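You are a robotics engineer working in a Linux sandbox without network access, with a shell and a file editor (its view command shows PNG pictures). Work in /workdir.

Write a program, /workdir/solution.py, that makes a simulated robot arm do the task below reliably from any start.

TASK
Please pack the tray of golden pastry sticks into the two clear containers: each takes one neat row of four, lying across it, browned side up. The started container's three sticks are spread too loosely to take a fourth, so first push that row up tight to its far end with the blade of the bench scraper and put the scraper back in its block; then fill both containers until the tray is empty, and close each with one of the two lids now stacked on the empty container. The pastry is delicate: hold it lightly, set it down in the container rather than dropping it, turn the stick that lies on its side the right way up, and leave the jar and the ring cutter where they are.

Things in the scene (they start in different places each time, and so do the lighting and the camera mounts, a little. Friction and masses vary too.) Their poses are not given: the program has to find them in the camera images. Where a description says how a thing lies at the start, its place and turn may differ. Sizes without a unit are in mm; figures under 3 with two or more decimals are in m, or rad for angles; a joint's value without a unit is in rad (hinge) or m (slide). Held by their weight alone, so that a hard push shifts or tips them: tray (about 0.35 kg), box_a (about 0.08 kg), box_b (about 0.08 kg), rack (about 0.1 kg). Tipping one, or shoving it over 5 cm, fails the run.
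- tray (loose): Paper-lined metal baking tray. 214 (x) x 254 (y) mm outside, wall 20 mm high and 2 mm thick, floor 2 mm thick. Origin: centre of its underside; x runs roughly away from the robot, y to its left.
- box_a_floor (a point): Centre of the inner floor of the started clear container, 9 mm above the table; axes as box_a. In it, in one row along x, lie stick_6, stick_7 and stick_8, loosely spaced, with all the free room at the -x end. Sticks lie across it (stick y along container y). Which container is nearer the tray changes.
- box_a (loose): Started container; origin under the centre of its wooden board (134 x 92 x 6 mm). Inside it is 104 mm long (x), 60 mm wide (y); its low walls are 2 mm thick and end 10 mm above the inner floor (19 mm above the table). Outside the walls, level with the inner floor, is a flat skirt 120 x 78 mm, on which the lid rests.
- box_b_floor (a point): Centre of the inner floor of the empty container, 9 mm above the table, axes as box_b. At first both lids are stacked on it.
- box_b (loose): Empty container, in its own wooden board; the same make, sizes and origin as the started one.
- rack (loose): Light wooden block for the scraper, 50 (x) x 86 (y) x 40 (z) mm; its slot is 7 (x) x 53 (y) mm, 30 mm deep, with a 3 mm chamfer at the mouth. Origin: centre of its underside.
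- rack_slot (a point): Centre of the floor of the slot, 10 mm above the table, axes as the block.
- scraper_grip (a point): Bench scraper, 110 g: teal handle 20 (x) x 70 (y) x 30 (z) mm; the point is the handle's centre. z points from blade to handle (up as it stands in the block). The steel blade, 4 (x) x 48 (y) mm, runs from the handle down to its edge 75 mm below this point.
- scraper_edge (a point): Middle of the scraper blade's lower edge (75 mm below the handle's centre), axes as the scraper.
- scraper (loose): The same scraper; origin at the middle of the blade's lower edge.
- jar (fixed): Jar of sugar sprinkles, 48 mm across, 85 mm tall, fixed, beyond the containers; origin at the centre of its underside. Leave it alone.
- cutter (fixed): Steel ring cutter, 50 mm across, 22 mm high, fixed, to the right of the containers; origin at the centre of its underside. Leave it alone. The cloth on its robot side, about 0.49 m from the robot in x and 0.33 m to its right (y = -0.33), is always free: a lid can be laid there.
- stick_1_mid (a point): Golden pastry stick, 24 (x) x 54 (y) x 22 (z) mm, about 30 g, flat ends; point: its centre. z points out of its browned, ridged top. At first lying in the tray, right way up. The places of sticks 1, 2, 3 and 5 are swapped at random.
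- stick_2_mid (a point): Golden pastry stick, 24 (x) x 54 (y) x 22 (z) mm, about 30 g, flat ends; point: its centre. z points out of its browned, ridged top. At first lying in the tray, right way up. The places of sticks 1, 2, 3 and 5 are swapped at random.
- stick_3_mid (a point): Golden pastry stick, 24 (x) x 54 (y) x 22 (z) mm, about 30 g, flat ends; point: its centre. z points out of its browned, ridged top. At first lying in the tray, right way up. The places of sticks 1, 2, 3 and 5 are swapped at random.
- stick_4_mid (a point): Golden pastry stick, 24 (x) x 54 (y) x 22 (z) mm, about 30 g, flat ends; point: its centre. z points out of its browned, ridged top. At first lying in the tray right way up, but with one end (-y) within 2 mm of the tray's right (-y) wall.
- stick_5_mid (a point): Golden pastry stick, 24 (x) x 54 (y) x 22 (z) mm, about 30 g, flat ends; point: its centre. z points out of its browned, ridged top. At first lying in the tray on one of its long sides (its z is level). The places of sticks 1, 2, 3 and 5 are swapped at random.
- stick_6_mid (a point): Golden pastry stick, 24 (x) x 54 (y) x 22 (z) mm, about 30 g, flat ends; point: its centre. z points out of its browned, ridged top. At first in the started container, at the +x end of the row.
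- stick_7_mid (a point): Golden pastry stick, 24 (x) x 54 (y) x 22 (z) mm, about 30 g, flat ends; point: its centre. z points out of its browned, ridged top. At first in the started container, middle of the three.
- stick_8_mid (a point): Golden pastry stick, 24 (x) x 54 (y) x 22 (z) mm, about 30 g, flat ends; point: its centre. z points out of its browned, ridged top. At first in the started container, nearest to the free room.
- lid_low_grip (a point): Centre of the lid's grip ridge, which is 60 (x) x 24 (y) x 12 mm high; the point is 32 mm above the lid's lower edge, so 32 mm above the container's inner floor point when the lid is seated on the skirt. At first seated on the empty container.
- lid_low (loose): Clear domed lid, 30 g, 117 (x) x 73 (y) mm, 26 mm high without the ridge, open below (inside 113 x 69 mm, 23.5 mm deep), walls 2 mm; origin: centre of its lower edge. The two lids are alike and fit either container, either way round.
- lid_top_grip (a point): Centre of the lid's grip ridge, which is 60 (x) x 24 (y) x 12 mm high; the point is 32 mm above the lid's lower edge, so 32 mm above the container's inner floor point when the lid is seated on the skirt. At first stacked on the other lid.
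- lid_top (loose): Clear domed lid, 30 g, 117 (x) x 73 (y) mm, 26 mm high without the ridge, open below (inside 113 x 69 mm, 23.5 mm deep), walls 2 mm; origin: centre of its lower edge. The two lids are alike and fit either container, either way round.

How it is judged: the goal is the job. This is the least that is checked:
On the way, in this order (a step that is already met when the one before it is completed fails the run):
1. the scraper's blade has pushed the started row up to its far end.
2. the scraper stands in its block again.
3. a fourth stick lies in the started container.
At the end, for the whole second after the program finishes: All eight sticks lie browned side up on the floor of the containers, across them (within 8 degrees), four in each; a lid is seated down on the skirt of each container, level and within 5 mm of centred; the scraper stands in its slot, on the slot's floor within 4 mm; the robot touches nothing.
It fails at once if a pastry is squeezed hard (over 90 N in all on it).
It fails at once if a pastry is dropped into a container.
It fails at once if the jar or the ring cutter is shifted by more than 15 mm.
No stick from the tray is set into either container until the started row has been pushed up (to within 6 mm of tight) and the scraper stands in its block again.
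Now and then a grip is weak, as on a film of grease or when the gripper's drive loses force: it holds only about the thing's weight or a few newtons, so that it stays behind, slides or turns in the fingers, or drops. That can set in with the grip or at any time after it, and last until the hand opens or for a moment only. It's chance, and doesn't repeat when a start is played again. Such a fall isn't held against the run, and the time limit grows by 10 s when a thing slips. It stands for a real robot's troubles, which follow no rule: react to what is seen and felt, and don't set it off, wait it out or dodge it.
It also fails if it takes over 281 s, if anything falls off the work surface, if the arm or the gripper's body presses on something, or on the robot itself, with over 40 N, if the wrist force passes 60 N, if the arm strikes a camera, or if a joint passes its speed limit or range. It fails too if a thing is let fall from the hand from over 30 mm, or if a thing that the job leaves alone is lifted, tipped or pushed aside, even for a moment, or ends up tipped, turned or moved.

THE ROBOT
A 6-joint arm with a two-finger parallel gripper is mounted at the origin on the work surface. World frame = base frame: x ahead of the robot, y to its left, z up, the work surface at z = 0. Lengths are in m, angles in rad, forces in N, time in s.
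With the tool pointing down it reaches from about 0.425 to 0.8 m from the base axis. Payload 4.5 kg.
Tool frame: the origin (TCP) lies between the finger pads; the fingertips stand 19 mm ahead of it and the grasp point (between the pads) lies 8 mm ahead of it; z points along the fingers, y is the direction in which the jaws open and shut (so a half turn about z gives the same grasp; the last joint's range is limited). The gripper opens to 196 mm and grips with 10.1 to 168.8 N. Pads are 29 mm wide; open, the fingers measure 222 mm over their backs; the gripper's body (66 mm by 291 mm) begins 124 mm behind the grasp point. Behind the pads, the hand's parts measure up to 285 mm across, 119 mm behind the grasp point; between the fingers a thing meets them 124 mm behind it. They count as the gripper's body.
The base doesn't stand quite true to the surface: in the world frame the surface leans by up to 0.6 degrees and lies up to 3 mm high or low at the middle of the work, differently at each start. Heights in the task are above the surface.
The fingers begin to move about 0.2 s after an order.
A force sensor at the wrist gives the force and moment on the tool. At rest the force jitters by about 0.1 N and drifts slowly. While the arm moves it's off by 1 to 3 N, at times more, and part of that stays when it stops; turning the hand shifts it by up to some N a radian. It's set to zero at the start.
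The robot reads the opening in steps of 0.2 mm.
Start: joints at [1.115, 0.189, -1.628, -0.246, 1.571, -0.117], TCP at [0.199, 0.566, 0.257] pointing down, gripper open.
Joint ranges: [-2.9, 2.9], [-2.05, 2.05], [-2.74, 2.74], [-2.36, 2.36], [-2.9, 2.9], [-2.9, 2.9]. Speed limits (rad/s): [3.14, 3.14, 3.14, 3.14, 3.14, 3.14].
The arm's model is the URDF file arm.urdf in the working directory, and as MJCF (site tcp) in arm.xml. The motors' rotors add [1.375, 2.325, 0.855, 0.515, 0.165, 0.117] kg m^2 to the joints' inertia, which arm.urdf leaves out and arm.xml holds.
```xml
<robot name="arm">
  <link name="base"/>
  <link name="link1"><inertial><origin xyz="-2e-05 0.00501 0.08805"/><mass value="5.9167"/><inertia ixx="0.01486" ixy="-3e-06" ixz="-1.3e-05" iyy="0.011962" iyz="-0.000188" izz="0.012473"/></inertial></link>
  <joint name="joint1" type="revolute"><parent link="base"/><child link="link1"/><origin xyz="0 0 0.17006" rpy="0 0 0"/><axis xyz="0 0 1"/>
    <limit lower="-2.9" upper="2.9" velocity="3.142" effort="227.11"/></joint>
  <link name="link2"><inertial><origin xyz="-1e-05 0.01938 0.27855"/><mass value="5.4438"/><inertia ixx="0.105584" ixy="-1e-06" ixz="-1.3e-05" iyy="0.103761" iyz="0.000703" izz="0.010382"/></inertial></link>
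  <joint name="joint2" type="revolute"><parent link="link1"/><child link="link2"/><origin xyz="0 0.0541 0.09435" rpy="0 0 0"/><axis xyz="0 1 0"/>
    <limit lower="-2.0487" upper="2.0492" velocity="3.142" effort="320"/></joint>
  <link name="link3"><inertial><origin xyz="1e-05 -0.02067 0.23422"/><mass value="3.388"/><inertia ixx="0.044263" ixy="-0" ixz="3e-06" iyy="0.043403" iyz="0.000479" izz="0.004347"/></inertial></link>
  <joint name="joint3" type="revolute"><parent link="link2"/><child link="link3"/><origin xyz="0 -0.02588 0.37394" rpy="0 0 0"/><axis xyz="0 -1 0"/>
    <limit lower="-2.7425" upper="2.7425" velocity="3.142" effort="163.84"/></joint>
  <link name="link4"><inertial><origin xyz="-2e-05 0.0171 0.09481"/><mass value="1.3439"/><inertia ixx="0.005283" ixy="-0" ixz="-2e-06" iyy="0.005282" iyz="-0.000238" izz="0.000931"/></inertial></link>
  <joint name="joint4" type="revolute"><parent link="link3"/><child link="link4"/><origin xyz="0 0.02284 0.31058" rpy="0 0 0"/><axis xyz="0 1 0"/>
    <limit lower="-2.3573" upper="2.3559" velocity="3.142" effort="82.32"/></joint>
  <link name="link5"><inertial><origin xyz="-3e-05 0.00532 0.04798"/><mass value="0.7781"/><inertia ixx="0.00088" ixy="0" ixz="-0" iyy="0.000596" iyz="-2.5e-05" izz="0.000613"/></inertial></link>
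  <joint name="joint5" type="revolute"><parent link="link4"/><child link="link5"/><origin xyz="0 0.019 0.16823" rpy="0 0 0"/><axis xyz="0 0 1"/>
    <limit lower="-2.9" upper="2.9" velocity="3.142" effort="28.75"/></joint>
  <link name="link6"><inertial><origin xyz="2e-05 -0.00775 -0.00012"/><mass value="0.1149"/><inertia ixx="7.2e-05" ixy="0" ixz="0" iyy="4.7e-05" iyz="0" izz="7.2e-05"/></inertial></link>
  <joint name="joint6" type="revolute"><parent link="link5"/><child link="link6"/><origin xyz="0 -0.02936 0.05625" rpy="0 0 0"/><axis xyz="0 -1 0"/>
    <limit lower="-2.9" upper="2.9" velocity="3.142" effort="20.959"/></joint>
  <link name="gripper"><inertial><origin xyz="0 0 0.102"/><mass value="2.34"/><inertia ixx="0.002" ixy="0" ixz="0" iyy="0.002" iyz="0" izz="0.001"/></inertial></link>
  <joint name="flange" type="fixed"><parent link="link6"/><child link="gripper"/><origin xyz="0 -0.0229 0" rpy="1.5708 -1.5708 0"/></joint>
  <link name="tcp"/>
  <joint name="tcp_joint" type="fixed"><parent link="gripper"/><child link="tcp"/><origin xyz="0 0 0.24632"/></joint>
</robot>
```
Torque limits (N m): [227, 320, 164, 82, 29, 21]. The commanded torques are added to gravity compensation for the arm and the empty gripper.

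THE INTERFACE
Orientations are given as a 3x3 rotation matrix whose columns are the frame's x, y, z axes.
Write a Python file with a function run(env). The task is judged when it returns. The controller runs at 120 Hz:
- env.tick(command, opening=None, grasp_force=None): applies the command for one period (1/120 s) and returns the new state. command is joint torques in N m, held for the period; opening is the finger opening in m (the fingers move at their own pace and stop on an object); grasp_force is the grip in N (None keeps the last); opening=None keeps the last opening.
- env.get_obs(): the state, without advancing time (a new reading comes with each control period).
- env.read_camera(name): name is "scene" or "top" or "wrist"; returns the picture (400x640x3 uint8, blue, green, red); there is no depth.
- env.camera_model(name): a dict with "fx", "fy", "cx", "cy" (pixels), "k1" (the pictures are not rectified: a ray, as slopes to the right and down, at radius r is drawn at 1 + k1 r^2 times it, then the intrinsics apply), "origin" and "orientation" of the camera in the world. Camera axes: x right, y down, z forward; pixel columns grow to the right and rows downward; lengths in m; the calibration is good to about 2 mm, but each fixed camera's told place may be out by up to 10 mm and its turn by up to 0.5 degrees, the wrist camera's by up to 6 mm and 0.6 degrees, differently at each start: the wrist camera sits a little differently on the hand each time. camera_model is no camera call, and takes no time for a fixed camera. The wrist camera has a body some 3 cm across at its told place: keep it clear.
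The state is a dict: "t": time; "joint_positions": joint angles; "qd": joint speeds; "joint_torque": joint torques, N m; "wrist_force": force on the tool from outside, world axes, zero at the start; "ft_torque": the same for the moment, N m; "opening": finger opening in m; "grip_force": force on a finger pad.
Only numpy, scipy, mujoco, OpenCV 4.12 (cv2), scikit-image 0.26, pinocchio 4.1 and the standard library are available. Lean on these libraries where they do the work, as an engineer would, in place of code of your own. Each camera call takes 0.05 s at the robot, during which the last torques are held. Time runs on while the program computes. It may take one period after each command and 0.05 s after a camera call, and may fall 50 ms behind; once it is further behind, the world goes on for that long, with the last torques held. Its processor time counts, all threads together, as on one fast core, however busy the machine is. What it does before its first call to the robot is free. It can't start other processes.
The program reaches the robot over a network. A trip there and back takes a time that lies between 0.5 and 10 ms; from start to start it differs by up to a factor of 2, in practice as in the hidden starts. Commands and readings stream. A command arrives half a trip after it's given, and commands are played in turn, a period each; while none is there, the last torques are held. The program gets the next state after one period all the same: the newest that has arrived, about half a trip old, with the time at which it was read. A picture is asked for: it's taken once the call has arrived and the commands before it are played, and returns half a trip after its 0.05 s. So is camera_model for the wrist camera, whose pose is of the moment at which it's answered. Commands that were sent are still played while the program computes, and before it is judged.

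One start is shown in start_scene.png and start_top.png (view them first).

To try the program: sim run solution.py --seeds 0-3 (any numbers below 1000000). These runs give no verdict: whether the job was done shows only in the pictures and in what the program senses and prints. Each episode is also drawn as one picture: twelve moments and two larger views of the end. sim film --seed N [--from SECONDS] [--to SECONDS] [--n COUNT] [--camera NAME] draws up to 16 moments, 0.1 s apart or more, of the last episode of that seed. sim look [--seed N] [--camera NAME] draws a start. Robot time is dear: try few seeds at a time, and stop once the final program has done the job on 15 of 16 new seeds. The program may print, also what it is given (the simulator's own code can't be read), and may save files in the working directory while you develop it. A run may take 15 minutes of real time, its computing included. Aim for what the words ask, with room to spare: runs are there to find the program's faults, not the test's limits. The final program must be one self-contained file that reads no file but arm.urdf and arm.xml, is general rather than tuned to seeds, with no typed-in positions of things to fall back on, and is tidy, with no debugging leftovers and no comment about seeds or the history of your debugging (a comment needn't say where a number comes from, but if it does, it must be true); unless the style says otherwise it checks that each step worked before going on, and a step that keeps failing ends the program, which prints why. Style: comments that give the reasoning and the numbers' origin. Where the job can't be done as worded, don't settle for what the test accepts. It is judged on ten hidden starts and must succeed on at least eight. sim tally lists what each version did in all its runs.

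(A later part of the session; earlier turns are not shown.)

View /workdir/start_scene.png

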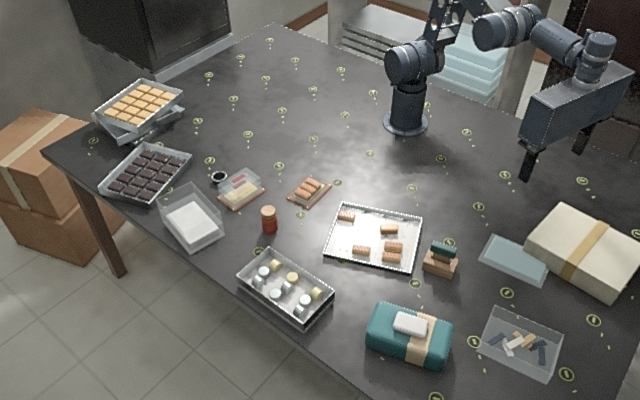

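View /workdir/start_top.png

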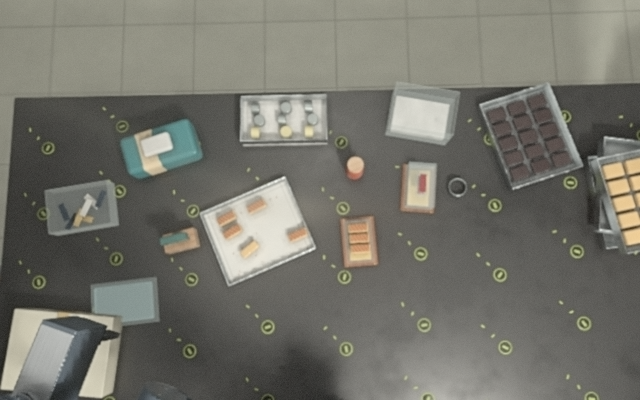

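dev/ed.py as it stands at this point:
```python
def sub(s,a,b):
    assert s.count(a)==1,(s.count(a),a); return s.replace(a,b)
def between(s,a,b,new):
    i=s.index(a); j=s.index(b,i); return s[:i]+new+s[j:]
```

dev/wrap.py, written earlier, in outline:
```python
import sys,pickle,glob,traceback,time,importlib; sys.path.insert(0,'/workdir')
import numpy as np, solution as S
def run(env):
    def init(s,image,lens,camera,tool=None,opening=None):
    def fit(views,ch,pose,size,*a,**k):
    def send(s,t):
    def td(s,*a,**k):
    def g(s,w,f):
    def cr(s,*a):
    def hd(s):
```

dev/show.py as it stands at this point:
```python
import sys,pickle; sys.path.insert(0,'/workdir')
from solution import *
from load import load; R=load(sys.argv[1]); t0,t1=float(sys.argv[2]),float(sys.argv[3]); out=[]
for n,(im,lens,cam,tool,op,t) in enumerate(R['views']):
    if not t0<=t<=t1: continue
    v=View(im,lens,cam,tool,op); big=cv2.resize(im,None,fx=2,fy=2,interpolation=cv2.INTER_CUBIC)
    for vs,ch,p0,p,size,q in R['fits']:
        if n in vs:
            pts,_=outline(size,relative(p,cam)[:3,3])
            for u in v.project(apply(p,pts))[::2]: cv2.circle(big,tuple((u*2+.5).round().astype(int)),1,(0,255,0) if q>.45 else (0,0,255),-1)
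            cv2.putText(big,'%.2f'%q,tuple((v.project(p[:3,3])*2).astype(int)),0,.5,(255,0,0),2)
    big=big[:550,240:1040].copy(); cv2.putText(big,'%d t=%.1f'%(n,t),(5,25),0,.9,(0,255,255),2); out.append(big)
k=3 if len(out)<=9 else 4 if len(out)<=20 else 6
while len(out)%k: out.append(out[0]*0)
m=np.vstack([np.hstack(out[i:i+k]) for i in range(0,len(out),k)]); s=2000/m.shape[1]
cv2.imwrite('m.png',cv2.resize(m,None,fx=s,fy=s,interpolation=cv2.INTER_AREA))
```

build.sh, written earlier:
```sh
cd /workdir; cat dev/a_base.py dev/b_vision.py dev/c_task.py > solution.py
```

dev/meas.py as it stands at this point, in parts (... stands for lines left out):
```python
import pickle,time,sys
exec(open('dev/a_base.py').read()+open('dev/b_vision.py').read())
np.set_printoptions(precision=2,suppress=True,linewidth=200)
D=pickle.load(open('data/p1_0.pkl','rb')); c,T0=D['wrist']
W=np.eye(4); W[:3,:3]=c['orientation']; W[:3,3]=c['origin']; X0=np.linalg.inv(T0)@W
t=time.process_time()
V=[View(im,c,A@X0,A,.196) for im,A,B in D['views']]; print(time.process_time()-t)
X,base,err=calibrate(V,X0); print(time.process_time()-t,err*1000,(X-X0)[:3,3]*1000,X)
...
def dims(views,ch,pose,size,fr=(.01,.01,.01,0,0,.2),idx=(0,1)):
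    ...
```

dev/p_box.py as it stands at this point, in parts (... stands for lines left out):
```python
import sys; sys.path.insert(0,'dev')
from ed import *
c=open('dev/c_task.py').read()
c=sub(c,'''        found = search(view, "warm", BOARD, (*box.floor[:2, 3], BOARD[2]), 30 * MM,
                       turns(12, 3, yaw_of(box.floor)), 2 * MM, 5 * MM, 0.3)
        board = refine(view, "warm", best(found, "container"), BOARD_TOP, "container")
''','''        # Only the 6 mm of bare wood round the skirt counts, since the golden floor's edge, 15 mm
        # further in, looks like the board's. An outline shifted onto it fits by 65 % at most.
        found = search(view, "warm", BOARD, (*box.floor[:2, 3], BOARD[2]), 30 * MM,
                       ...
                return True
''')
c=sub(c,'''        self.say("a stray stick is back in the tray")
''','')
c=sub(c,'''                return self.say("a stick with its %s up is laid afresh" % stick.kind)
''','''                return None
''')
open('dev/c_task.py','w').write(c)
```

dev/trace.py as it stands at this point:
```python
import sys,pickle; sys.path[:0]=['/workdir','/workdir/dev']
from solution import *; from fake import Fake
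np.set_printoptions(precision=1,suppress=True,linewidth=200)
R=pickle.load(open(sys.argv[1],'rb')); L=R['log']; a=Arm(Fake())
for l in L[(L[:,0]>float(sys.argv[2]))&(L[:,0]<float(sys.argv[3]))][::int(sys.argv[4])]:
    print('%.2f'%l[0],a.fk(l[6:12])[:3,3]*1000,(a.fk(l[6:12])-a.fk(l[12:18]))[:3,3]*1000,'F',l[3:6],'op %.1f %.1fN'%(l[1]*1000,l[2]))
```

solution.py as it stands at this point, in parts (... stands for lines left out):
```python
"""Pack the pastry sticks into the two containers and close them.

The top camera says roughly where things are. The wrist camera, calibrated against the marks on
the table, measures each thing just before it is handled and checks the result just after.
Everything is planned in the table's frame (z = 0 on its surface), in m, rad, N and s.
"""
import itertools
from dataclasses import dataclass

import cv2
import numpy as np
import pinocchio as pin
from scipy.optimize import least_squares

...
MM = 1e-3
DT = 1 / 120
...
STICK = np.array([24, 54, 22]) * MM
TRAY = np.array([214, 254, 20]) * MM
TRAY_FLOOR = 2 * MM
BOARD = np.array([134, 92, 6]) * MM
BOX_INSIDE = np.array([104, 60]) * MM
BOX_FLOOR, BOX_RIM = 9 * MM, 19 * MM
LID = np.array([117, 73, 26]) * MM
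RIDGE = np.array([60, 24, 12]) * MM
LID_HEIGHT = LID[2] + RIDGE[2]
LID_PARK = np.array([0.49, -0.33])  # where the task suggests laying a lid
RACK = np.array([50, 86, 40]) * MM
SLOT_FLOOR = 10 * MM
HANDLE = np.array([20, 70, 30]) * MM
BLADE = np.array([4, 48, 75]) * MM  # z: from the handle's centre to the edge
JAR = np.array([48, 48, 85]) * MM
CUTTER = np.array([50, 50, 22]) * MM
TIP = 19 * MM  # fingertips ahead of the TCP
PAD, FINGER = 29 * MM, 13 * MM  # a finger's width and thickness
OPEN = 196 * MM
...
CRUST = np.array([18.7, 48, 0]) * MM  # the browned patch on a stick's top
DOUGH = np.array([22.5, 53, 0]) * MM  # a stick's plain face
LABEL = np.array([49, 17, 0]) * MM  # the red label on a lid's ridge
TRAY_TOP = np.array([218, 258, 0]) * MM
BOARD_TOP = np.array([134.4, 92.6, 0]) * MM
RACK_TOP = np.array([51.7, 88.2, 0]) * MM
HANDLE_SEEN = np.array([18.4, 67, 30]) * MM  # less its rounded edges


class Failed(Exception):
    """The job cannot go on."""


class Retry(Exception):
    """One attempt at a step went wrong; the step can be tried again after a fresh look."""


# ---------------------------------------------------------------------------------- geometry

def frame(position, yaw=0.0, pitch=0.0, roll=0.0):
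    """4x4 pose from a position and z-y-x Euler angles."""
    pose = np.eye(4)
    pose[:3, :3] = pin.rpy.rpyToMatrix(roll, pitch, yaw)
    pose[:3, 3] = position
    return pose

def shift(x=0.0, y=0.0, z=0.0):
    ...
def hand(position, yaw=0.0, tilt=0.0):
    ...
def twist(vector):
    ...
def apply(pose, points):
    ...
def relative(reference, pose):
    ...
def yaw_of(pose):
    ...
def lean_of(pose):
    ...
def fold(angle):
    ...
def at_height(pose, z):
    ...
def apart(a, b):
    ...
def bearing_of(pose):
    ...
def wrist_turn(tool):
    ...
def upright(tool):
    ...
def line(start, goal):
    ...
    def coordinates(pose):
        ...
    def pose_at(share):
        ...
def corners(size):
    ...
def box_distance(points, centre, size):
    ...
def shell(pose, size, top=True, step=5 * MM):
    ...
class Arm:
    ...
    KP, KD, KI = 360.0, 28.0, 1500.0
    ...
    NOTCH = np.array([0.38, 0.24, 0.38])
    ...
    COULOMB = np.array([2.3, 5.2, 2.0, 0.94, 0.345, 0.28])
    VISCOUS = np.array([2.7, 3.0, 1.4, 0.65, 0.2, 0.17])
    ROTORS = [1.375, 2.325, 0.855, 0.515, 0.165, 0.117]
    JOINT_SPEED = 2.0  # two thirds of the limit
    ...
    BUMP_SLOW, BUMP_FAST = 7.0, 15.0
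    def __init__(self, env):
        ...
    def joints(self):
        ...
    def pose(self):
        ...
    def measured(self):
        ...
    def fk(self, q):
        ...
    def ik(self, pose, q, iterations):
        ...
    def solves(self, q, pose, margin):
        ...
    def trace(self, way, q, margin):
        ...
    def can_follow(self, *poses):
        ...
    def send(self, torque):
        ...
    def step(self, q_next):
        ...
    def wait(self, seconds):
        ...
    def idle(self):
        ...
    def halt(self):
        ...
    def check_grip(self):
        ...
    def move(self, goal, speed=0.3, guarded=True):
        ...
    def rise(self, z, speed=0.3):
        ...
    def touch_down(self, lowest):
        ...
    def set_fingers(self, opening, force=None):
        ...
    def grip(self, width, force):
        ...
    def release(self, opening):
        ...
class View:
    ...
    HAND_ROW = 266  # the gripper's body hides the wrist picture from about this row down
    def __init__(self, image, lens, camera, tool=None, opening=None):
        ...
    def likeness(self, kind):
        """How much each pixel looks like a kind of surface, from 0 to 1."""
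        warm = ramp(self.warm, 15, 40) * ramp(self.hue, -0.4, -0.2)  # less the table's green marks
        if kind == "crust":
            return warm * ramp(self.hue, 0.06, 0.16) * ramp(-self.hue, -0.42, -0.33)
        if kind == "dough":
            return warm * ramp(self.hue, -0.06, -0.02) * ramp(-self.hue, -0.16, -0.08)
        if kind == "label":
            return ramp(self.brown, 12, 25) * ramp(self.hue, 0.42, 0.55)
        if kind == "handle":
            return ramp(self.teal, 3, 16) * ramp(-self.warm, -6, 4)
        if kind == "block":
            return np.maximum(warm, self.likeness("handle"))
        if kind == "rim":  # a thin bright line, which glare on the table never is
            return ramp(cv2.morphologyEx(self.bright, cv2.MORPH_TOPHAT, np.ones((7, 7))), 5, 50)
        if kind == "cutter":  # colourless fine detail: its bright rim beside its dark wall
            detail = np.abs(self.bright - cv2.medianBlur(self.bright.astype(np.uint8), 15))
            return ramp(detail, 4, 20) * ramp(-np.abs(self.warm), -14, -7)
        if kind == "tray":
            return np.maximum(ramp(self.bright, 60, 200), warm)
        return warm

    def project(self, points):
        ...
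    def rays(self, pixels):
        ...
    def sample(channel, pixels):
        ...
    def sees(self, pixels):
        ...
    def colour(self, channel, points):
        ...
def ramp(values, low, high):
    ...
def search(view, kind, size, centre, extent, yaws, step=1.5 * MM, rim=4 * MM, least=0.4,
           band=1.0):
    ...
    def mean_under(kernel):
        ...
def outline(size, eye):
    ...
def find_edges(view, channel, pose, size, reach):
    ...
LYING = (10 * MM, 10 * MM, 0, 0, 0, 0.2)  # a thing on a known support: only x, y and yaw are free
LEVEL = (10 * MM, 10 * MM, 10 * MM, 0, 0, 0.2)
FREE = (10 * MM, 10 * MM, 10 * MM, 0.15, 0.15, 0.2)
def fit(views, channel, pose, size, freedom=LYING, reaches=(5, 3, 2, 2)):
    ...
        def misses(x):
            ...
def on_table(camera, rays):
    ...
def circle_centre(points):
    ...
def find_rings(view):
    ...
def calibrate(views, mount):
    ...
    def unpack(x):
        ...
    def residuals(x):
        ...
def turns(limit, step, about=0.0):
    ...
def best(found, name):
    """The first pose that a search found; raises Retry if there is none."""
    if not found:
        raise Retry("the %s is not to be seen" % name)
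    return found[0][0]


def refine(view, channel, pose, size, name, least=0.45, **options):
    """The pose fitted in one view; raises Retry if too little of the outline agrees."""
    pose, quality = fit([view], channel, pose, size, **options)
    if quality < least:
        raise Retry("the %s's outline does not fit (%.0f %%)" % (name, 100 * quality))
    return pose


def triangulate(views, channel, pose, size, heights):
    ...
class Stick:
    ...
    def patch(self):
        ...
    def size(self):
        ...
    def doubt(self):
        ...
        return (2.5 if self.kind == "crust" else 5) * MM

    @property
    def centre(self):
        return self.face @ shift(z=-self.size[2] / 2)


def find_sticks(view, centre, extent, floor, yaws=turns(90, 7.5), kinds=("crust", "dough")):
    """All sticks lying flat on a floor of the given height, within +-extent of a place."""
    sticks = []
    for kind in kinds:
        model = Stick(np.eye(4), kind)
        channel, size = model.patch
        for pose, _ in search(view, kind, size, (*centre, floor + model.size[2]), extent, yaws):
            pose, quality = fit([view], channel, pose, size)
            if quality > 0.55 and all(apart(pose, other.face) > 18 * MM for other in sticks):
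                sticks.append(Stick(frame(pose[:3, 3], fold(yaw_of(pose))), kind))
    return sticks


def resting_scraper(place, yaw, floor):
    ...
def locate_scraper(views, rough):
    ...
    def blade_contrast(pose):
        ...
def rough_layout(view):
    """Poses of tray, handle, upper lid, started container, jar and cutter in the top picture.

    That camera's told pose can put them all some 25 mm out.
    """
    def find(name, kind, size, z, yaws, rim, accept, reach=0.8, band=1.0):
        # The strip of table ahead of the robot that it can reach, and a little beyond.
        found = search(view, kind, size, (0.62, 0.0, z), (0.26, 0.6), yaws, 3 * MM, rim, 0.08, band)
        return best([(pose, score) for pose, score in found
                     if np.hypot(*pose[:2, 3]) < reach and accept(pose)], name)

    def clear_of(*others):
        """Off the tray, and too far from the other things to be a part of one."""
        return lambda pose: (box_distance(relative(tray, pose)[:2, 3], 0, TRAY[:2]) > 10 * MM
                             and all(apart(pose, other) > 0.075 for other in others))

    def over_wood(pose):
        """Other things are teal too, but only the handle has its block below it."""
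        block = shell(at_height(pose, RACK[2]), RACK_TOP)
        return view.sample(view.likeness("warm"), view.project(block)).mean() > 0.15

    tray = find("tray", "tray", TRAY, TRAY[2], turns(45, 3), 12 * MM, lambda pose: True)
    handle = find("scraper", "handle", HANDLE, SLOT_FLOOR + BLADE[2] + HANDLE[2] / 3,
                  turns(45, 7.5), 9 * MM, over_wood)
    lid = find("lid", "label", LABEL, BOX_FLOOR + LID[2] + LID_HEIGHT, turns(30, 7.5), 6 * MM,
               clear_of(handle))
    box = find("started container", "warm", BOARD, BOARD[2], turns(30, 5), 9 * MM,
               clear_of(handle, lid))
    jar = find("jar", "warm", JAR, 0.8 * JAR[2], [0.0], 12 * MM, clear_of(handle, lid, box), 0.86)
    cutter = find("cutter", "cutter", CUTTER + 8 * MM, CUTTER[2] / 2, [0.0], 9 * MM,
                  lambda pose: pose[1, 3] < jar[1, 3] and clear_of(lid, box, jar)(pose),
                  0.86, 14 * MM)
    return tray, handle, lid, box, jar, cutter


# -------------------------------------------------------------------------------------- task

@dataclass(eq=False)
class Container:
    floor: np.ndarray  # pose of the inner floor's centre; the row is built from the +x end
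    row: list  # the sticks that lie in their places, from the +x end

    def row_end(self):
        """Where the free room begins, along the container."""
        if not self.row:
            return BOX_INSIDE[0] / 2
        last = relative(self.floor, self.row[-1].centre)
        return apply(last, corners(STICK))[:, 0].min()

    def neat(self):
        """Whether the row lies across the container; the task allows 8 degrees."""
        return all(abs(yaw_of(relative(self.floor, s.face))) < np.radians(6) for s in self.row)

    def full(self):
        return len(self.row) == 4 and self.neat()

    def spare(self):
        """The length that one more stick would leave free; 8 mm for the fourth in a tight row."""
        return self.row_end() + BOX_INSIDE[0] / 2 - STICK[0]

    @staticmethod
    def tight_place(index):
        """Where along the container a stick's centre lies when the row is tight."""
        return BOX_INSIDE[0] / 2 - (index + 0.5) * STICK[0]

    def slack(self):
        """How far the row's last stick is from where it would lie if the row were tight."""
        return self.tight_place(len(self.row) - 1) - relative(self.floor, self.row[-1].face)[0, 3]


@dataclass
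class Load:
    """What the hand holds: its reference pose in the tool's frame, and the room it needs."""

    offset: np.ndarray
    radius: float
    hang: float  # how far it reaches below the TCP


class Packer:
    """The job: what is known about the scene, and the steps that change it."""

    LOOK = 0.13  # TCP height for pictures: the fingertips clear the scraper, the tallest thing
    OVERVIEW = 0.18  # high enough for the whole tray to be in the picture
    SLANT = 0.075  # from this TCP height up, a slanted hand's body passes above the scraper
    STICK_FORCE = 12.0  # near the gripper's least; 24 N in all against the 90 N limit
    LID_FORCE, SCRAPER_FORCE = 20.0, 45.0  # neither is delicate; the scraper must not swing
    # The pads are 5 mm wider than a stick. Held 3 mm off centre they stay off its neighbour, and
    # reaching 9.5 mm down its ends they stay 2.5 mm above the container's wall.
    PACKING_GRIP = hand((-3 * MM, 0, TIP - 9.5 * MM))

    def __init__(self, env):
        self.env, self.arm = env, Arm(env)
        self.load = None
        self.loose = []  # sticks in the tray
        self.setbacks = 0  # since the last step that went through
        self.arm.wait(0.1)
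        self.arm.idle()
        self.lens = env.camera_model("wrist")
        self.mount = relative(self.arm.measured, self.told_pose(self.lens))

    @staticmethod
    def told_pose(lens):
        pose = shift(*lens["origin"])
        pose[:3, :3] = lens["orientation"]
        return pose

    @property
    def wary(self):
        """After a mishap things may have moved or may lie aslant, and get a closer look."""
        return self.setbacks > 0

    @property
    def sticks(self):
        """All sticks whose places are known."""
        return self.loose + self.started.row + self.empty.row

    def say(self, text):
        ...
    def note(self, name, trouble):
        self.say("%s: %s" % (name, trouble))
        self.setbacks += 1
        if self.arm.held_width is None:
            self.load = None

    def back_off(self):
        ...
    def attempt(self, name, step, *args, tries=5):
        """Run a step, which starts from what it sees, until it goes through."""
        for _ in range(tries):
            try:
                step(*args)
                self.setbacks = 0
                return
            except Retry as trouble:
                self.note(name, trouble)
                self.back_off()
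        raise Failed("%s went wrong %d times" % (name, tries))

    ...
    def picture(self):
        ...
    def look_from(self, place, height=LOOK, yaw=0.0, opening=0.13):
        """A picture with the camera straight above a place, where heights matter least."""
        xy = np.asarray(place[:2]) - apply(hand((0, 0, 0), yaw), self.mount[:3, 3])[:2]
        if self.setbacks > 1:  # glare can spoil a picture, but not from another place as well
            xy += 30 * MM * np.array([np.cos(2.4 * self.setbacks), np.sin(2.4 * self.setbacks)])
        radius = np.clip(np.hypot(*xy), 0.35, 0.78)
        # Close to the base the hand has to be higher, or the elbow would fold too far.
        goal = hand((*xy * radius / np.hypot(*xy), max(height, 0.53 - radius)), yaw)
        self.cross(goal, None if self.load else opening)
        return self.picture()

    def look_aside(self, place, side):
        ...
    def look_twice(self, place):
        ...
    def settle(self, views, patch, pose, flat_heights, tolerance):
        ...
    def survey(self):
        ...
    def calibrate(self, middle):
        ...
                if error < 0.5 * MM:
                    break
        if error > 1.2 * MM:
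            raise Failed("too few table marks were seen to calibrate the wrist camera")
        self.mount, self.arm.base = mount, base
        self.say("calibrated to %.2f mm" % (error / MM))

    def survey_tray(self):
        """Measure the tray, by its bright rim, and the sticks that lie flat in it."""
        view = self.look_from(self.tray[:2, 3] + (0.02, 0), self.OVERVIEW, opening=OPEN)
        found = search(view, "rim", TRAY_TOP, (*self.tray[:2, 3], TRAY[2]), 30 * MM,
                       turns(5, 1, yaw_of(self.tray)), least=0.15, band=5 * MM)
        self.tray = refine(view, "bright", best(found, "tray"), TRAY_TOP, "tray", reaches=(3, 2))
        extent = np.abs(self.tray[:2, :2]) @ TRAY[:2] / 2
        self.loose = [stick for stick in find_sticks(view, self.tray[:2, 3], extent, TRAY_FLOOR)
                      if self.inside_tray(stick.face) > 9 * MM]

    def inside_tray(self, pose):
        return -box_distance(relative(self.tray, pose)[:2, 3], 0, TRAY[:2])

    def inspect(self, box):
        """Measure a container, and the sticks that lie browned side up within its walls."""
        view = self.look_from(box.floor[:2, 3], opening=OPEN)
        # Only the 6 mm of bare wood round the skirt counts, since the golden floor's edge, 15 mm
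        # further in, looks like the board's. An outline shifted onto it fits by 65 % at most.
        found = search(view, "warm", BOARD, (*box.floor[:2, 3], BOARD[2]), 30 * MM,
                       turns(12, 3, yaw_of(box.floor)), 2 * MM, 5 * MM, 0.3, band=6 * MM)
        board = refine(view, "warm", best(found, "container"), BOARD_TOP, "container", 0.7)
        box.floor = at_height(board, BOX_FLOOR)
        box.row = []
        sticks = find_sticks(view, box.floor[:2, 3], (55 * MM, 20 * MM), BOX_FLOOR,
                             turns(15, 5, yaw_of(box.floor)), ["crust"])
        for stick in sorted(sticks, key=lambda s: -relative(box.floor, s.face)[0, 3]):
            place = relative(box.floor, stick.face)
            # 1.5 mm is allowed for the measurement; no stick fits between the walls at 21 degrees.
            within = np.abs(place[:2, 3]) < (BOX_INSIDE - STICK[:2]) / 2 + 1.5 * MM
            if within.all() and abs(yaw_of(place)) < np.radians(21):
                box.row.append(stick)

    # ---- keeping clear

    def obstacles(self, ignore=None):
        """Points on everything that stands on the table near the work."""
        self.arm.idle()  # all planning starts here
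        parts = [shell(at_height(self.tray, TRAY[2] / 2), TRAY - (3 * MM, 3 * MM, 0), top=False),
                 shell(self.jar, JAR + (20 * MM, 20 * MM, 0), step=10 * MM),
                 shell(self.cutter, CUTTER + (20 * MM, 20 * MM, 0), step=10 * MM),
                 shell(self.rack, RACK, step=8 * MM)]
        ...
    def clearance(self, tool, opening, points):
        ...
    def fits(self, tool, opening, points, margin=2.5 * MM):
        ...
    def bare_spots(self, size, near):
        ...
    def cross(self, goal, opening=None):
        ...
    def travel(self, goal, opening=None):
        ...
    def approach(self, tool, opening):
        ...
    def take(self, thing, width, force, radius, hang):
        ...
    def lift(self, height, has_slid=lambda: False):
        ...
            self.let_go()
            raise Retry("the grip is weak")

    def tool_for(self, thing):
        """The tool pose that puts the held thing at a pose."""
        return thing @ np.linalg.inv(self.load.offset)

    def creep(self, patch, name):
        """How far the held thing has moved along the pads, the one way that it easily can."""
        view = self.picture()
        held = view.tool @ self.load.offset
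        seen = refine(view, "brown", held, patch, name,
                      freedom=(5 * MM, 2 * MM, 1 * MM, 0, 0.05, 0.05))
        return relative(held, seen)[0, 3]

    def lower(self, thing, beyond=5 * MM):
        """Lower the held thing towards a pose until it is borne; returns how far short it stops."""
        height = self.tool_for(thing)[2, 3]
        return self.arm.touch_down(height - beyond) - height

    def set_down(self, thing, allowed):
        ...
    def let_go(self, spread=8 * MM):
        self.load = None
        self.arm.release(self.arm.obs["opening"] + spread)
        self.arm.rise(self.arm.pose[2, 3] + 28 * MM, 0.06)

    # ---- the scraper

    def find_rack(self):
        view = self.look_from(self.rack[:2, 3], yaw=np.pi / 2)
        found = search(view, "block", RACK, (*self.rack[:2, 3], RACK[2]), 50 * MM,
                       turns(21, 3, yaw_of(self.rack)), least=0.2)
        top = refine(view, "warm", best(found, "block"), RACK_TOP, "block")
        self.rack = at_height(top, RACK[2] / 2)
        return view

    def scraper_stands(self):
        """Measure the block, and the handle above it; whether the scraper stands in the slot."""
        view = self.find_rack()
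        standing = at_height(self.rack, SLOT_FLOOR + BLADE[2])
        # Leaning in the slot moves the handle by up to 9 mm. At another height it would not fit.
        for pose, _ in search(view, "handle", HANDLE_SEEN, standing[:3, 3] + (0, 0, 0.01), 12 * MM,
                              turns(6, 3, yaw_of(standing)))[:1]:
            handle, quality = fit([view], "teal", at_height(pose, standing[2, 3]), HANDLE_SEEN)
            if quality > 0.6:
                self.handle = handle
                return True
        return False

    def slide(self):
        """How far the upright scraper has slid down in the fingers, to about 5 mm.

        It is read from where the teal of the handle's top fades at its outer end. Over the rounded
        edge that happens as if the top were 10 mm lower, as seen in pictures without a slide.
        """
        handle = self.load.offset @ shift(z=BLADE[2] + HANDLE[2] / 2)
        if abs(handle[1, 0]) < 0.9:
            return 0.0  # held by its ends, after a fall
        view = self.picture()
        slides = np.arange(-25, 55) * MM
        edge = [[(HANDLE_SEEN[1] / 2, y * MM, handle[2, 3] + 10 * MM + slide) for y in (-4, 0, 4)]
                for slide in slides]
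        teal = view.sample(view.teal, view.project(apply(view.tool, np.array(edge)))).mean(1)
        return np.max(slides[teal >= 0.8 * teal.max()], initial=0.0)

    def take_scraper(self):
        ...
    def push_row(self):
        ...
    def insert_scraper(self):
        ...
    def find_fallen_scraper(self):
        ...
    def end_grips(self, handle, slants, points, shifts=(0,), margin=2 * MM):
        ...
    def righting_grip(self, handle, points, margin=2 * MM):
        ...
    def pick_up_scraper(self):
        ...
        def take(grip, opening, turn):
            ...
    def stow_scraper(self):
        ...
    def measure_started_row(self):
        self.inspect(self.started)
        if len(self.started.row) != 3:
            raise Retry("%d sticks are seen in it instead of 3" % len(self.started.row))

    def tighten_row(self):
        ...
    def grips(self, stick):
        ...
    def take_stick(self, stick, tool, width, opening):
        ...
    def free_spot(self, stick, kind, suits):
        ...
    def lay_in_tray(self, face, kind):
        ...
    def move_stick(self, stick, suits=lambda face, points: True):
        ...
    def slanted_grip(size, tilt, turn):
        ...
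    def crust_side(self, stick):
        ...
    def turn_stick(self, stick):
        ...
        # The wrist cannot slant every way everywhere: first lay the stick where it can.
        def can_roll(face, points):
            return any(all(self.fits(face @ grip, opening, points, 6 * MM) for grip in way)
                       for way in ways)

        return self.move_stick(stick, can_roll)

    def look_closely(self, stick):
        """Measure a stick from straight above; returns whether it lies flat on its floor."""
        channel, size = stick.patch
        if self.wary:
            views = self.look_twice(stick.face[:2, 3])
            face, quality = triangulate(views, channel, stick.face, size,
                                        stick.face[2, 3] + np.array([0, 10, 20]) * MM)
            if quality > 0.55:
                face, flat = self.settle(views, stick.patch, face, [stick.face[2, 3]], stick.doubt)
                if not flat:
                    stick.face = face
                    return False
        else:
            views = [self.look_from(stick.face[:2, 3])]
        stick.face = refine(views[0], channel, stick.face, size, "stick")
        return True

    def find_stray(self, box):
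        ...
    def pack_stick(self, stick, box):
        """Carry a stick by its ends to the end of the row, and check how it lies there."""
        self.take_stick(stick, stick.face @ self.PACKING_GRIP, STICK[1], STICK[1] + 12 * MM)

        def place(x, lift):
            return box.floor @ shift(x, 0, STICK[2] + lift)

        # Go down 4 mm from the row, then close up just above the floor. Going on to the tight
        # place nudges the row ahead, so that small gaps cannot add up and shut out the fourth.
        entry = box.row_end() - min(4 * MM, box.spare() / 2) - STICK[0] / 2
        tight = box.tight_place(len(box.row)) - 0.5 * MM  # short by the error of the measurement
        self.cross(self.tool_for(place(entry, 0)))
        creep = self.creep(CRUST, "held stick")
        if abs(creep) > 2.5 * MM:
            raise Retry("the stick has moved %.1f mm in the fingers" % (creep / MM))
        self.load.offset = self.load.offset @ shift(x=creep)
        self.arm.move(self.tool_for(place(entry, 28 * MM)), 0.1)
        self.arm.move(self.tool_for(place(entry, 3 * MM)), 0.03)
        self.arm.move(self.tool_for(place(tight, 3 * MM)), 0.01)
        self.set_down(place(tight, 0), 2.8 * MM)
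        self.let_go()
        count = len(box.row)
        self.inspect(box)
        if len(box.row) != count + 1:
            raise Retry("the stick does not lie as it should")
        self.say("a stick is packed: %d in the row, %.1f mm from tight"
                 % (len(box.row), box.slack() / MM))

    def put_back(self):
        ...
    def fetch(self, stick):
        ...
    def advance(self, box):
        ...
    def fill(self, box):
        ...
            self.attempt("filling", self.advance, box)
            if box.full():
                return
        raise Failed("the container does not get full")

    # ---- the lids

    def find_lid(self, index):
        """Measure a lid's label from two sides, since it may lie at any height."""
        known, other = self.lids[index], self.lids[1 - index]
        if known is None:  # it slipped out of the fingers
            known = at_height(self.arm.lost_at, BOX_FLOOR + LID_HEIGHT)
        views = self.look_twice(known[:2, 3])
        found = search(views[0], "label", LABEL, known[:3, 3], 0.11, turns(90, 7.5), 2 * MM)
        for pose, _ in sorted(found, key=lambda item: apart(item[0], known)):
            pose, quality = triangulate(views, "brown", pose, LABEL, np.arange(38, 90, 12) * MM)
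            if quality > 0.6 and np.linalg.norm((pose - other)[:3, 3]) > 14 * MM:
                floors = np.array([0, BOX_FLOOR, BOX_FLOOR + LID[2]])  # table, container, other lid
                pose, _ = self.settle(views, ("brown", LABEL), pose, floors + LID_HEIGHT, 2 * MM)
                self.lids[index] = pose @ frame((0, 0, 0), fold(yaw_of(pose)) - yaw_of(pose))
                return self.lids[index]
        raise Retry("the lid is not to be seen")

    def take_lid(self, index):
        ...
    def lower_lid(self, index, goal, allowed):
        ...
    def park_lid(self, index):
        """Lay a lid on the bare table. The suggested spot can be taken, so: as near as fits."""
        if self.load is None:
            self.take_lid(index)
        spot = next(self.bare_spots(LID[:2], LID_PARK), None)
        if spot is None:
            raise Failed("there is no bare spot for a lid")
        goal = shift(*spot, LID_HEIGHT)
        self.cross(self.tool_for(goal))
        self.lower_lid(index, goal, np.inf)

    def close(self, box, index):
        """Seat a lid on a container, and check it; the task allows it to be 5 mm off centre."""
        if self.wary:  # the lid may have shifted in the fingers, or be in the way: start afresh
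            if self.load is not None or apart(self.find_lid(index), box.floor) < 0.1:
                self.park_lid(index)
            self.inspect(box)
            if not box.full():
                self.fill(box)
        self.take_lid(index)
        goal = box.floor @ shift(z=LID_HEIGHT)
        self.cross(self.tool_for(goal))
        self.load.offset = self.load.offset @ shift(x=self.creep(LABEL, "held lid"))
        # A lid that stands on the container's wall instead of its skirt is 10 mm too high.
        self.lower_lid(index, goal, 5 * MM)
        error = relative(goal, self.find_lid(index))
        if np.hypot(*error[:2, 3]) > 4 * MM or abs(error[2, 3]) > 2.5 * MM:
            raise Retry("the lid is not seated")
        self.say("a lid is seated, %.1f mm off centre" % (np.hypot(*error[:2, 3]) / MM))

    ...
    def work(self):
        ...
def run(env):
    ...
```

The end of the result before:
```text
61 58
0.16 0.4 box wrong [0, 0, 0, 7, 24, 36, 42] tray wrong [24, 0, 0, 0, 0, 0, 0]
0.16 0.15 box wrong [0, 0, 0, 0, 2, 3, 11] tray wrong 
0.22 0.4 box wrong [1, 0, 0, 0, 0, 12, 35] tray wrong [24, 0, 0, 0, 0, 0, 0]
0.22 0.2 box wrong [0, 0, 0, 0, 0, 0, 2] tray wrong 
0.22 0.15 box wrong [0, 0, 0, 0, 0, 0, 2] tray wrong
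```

```bash
cd /workdir && cp -r dev dev_bak_v15 2>/dev/null; cat > dev/p_glare.py <<'E'
import sys; sys.path.insert(0,'dev')
from ed import *
a=open('dev/a_base.py').read(); b=open('dev/b_vision.py').read(); c=open('dev/c_task.py').read()
a=sub(a,'import itertools\n','import functools\nimport itertools\n')
a=sub(a,'''tried again after a fresh look."""
''','''tried again after a fresh look."""


class Unseen(Retry):
    """A thing was not found in a picture."""
''')
b=sub(b,'''            return warm * ramp(self.hue, 0.06, 0.16) * ramp(-self.hue, -0.42, -0.33)''',
'''            # A gentle ramp keeps the thin pale lines between the sticks of a row.
            return warm * ramp(self.hue, 0.06, 0.22) * ramp(-self.hue, -0.42, -0.33)''')
c=sub(c,'raises Retry if there is none','raises Unseen if there is none')
c=sub(c,'raises Retry if too little','raises Unseen if too little')
c=sub(c,'raise Retry("the %s is not to be seen" % name)','raise Unseen("the %s is not to be seen" % name)')
c=sub(c,'''raise Retry("the %s's outline does not fit''','''raise Unseen("the %s's outline does not fit''')
c=sub(c,'''raise Retry("the lid is not to be seen")''','''raise Unseen("the lid is not to be seen")''')
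c=sub(c,'''def find_sticks(view, centre, extent, floor, yaws=turns(90, 7.5), kinds=("crust", "dough")):
''','''def find_sticks(view, centre, extent, floor, yaws=turns(90, 7.5), kinds=("crust", "dough"),
                least=0.4):
''')
c=sub(c,'''        for pose, _ in search(view, kind, size, (*centre, floor + model.size[2]), extent, yaws):
''','''        for pose, _ in search(view, kind, size, (*centre, floor + model.size[2]), extent, yaws,
                              least=least):
''')
c=sub(c,'''class Packer:
''','''DETOUR = 80 * MM  # turns the line of sight by about 17 degrees, enough to leave a highlight


def despite_glare(measurement):
    """Glare can spoil a picture, but not from either side as well: try up to three places."""
    @functools.wraps(measurement)
    def repeated(packer, *args):
        for side in (0, 1, -1):
            packer.side = side
            try:
                return measurement(packer, *args)
            except Unseen as trouble:
                last = trouble
            finally:
                packer.side = 0
        raise last

    return repeated


class Packer:
''')
c=sub(c,'''        self.setbacks = 0  # since the last step that went through
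''','''        self.wary = False  # after a mishap things may have moved or lie aslant: look more closely
        self.side = 0  # to which side pictures are taken, to avoid glare: 0, 1 or -1
''')
c=between(c,'''    @property
    def wary(self):''','''    @property
    def sticks''','')
c=sub(c,'        self.setbacks += 1\n','        self.wary = True\n')
c=sub(c,'                self.setbacks = 0\n','                self.wary = False\n')
c=between(c,'''        xy = np.asarray(place[:2]) - apply(hand''','''        radius = np.clip''','''        eye = self.mount[:3, 3] + (0, self.side * DETOUR, 0)
        xy = np.asarray(place[:2]) - apply(hand((0, 0, 0), yaw), eye)[:2]
''')
c=sub(c,'    def survey_tray(self):','    @despite_glare\n    def survey_tray(self):')
c=sub(c,'''    def inspect(self, box):
''','''    @despite_glare
    def measure_container(self, box, expected):
''')
c=sub(c,'''                             turns(15, 5, yaw_of(box.floor)), ["crust"])
''','''                             turns(15, 5, yaw_of(box.floor)), ["crust"],
                             least=0.2)  # between two neighbours a stick stands out half as much
''')
c=sub(c,'''                box.row.append(stick)
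''','''                box.row.append(stick)
        if len(box.row) < expected:
            raise Unseen("a stick is missing from the row")

    def inspect(self, box, expected=0):
        """Measure a container; a stick only counts as gone if it is missing from all sides."""
        try:
            self.measure_container(box, max(expected, len(box.row)))
        except Unseen:
            self.measure_container(box, 0)
''')
c=between(c,'''    def creep(self, patch, name):''','''    def lower(self''','''    @despite_glare
    def creep(self, goal, patch, name):
        """How far the held thing has moved along the pads, the one way that it easily can."""
        # A highlight on the thing itself goes along with the hand unless that also turns, by 1 rad.
        self.cross(self.tool_for(goal @ frame((0, self.side * DETOUR, 0), self.side)))
        view = self.picture()
        held = view.tool @ self.load.offset
        seen = refine(view, "brown", held, patch, name, 0.65,
                      freedom=(5 * MM, 2 * MM, 1 * MM, 0, 0.05, 0.05))
        return relative(held, seen)[0, 3]

    def carry_over(self, goal, patch, name):
        """Bring the held thing above a goal, allowing for its creep, which is returned."""
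        creep = self.creep(goal, patch, name)
        self.load.offset = self.load.offset @ shift(x=creep)
        self.cross(self.tool_for(goal))
        return creep

''')
c=sub(c,'''        self.cross(self.tool_for(place(entry, 0)))
        creep = self.creep(CRUST, "held stick")
        if abs(creep) > 2.5 * MM:
            raise Retry("the stick has moved %.1f mm in the fingers" % (creep / MM))
        self.load.offset = self.load.offset @ shift(x=creep)
''','''        creep = self.carry_over(place(entry, 0), CRUST, "held stick")
        if abs(creep) > 2.5 * MM:  # the pads would no longer stay off its neighbour
            raise Retry("the stick has moved %.1f mm in the fingers" % (creep / MM))
''')
c=sub(c,'''        count = len(box.row)
        self.inspect(box)
        if len(box.row) != count + 1:
''','''        count = len(box.row) + 1
        self.inspect(box, count)
        if len(box.row) != count:
''')
c=sub(c,'''        self.cross(self.tool_for(goal))
        self.load.offset = self.load.offset @ shift(x=self.creep(LABEL, "held lid"))
''','''        self.carry_over(goal, LABEL, "held lid")
''')
c=sub(c,'        self.inspect(self.started)\n','        self.inspect(self.started, 3)\n')
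c=sub(c,'    def look_closely(self','    @despite_glare\n    def look_closely(self')
c=sub(c,'    def find_lid(self','    @despite_glare\n    def find_lid(self')
c=sub(c,'''    def find_rack(self):
''','''    def look_at_rack(self):
        """Measure the block; returns the picture."""
''')
c=between(c,'''    def scraper_stands(self):''','''    def slide(self):''','''    find_rack = despite_glare(look_at_rack)

    @despite_glare
    def find_standing_scraper(self):
        view = self.look_at_rack()
        standing = at_height(self.rack, SLOT_FLOOR + BLADE[2])
        # Leaning in the slot moves the handle by up to 9 mm. At another height it would not fit.
        found = search(view, "handle", HANDLE_SEEN, standing[:3, 3] + (0, 0, 0.01), 12 * MM,
                       turns(6, 3, yaw_of(standing)))
        self.handle = refine(view, "teal", at_height(best(found, "scraper"), standing[2, 3]),
                             HANDLE_SEEN, "scraper", 0.7)

    def scraper_stands(self):
        """Measure the block, and the handle above it; whether the scraper stands in the slot."""
        try:
            self.find_standing_scraper()
        except Unseen:
            self.find_rack()  # which raises if it was the block that could not be seen
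            return False
        return True

''')
open('dev/a_base.py','w').write(a); open('dev/b_vision.py','w').write(b); open('dev/c_task.py','w').write(c)
E
python3 dev/p_glare.py && sh dev/build.sh && awk 'length>100{print FILENAME":"FNR": "$0}' solution.py; grep -n setbacks solution.py
python3 - <<'E'
import pickle,numpy as np
R=pickle.load(open('/workdir/data/r_29464_626.pkl','rb')); v=R['views'][-2]; print(v[2][:3,3],v[3][:3,3],v[1]['fx'])
E
cat > dev/detour.py <<'E'
# dev only: every first look is declared spoiled, alternating sides, to exercise the detours
import sys; sys.path[:0]=['/workdir','/workdir/dev']
import wrap; S=wrap.S
N={}
def force(name):
    m=getattr(S.Packer,name).__wrapped__
    def g(p,*a):
        N[name]=N.get(name,0)+1; p.side=1 if N[name]%2 else -1
        try: return m(p,*a)
        except S.Unseen as e:
            print('UNSEEN',name,p.side,e,p.arm.obs['t']); p.side=0; return m(p,*a)
        finally: p.side=0
    setattr(S.Packer,name,g)
for n in 'survey_tray measure_container creep look_closely find_lid find_rack find_standing_scraper'.split(): force(n)
run=wrap.run
E
sim run dev/wrap.py --seeds 302 & sim run dev/detour.py --seeds 301; wait
```

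```text
[ 0.42844128 -0.19032064  0.35356338] [ 0.34793164 -0.20143035  0.1300345 ] 317.0458658589631
seed 301: ran (164.1 s, 4.03 s of it while the program computed)
  peaks (forces smoothed over 0.04 s; joint_speed as a share of its limit): {'wrist_N': 6.74, 'joint_speed': 0.64}
  printed:
     11.6 s  calibrated to 0.30 mm
    UNSEEN find_standing_scraper 1 the scraper is not to be seen 15.925
    UNSEEN find_standing_scraper -1 the block's outline does not fit (45 %) 35.9583
     38.8 s  the row is 0.2 mm from tight, the scraper stands in its block
     50.1 s  a stick is packed: 4 in the row, 1.0 mm from tight
     62.7 s  a lid is seated, 0.3 mm off centre
     87.5 s  a stick is packed: 1 in the row, 0.7 mm from tight
     99.7 s  a stick is packed: 2 in the row, 0.9 mm from tight
    108.8 s  a stick is moved to a free spot in the tray
    120.9 s  a stick is packed: 3 in the row, 1.0 mm from tight
    135.3 s  a stick is rolled a quarter turn
    148.3 s  a stick is packed: 4 in the row, 1.0 mm from tight
    162.3 s  a lid is seated, 0.5 mm off centre
    162.3 s  done
    minq {'218': 1.0, '19': 0.3, '22': 0.85, '134': 0.91, '52': 0.45, '18': 0.74, '49': 0.94}
    19.2 grip 19.7 45.0N | slide 0 | slide 0 | 25.0 touch -0.2 | slide 0 | 33.9 touch -0.0 | 43.1 grip 54.0 12.0N | creep 0.6 | 48.1 touch -0.2 | 54.7 grip 23.7 20.0N | creep 0.5 | 59.8 touch 1.0 | 67.3 grip 23.9 20.0N | 72.2 touch 0.3 | 79.4 grip 54.0 12.0N | creep 0.1 | 85.2 touch -0.1 | 91.5 grip 54.0 12.0N | creep 0.1 | 97.4 touch -0.1 | 104.7 grip 23.9 12.0N | 108.0 touch -0.0 | 112.8 grip 54.0 12.0N | creep 0.1 | 118.6 touch 0.0 | 128.2 grip 53.8 12.0N | 134.5 touch 1.4 | 140.2 grip 54.0 12.0N | creep 0.3 | 146.0 touch -0.1 | 152.9 grip 23.7 20.0N | creep 0.4 | 159.0 touch 1.1
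    data/r_30001_351.pkl
seed 301 drawn, picture: /workdir/pics/film_48_301.png
1 run
seed 302: ran (187.82 s, 3.94 s of it while the program computed)
  peaks (forces smoothed over 0.04 s; joint_speed as a share of its limit): {'wrist_N': 6.72, 'joint_speed': 0.65}
  printed:
     11.5 s  calibrated to 0.17 mm
     37.4 s  the row is 0.2 mm from tight, the scraper stands in its block
     47.5 s  a stick is packed: 4 in the row, 0.7 mm from tight
     59.2 s  a lid is seated, 0.4 mm off centre
     82.5 s  a stick is packed: 1 in the row, 0.6 mm from tight
     95.8 s  a stick is packed: 2 in the row, 1.1 mm from tight
    105.3 s  a stick is moved to a free spot in the tray
    115.3 s  filling: the hand bumped into something
    138.7 s  a stick is packed: 3 in the row, 0.8 mm from tight
    148.5 s  a stick is moved to a free spot in the tray
    161.0 s  a stick is rolled a quarter turn
    174.7 s  a stick is packed: 4 in the row, 0.4 mm from tight
    185.9 s  a lid is seated, 1.0 mm off centre
    185.9 s  done
    WEAK at [112.67, 112.76] min 2.8610069677233696
    minq {'218': 0.97, '19': 0.3, '22': 0.95, '134': 0.93, '52': 0.72, '18': 0.89, '49': 0.7}
    18.6 grip 19.7 45.0N | slide 0 | slide 0 | 24.5 touch 0.1 | slide 0 | 33.5 touch -0.0 | 41.0 grip 54.0 12.0N | creep 0.4 | 45.6 touch 0.0 | 51.9 grip 23.9 20.0N | creep 0.3 | 56.2 touch 0.3 | 63.6 grip 23.9 20.0N | 67.2 touch 0.6 | 73.5 grip 54.0 12.0N | creep 0.1 | 80.6 touch 0.1 | 86.8 grip 54.0 12.0N | creep 0.2 | 93.9 touch 0.2 | 101.2 grip 23.9 11.9N | 104.5 touch -0.1 | 109.4 grip 54.0 12.0N | creep 1.7 | 119.6 touch 3.8 | 129.6 grip 54.0 12.0N | creep 0.2 | 136.7 touch 0.1 | 144.4 grip 54.0 12.0N | 147.7 touch -0.1 | 155.2 grip 54.0 12.0N | 160.1 touch 0.4 | 165.5 grip 54.0 12.0N | creep 0.4 | 172.7 touch 0.2 | 178.8 grip 23.9 20.0N | creep 1.0 | 183.0 touch 0.7
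    data/r_30013_606.pkl
seed 302 drawn, picture: /workdir/pics/film_47_302.png
1 run
```

```bash
cd /workdir && python3 dev/show.py data/r_30001_351.pkl 15 37.2
```

View /workdir/m.png

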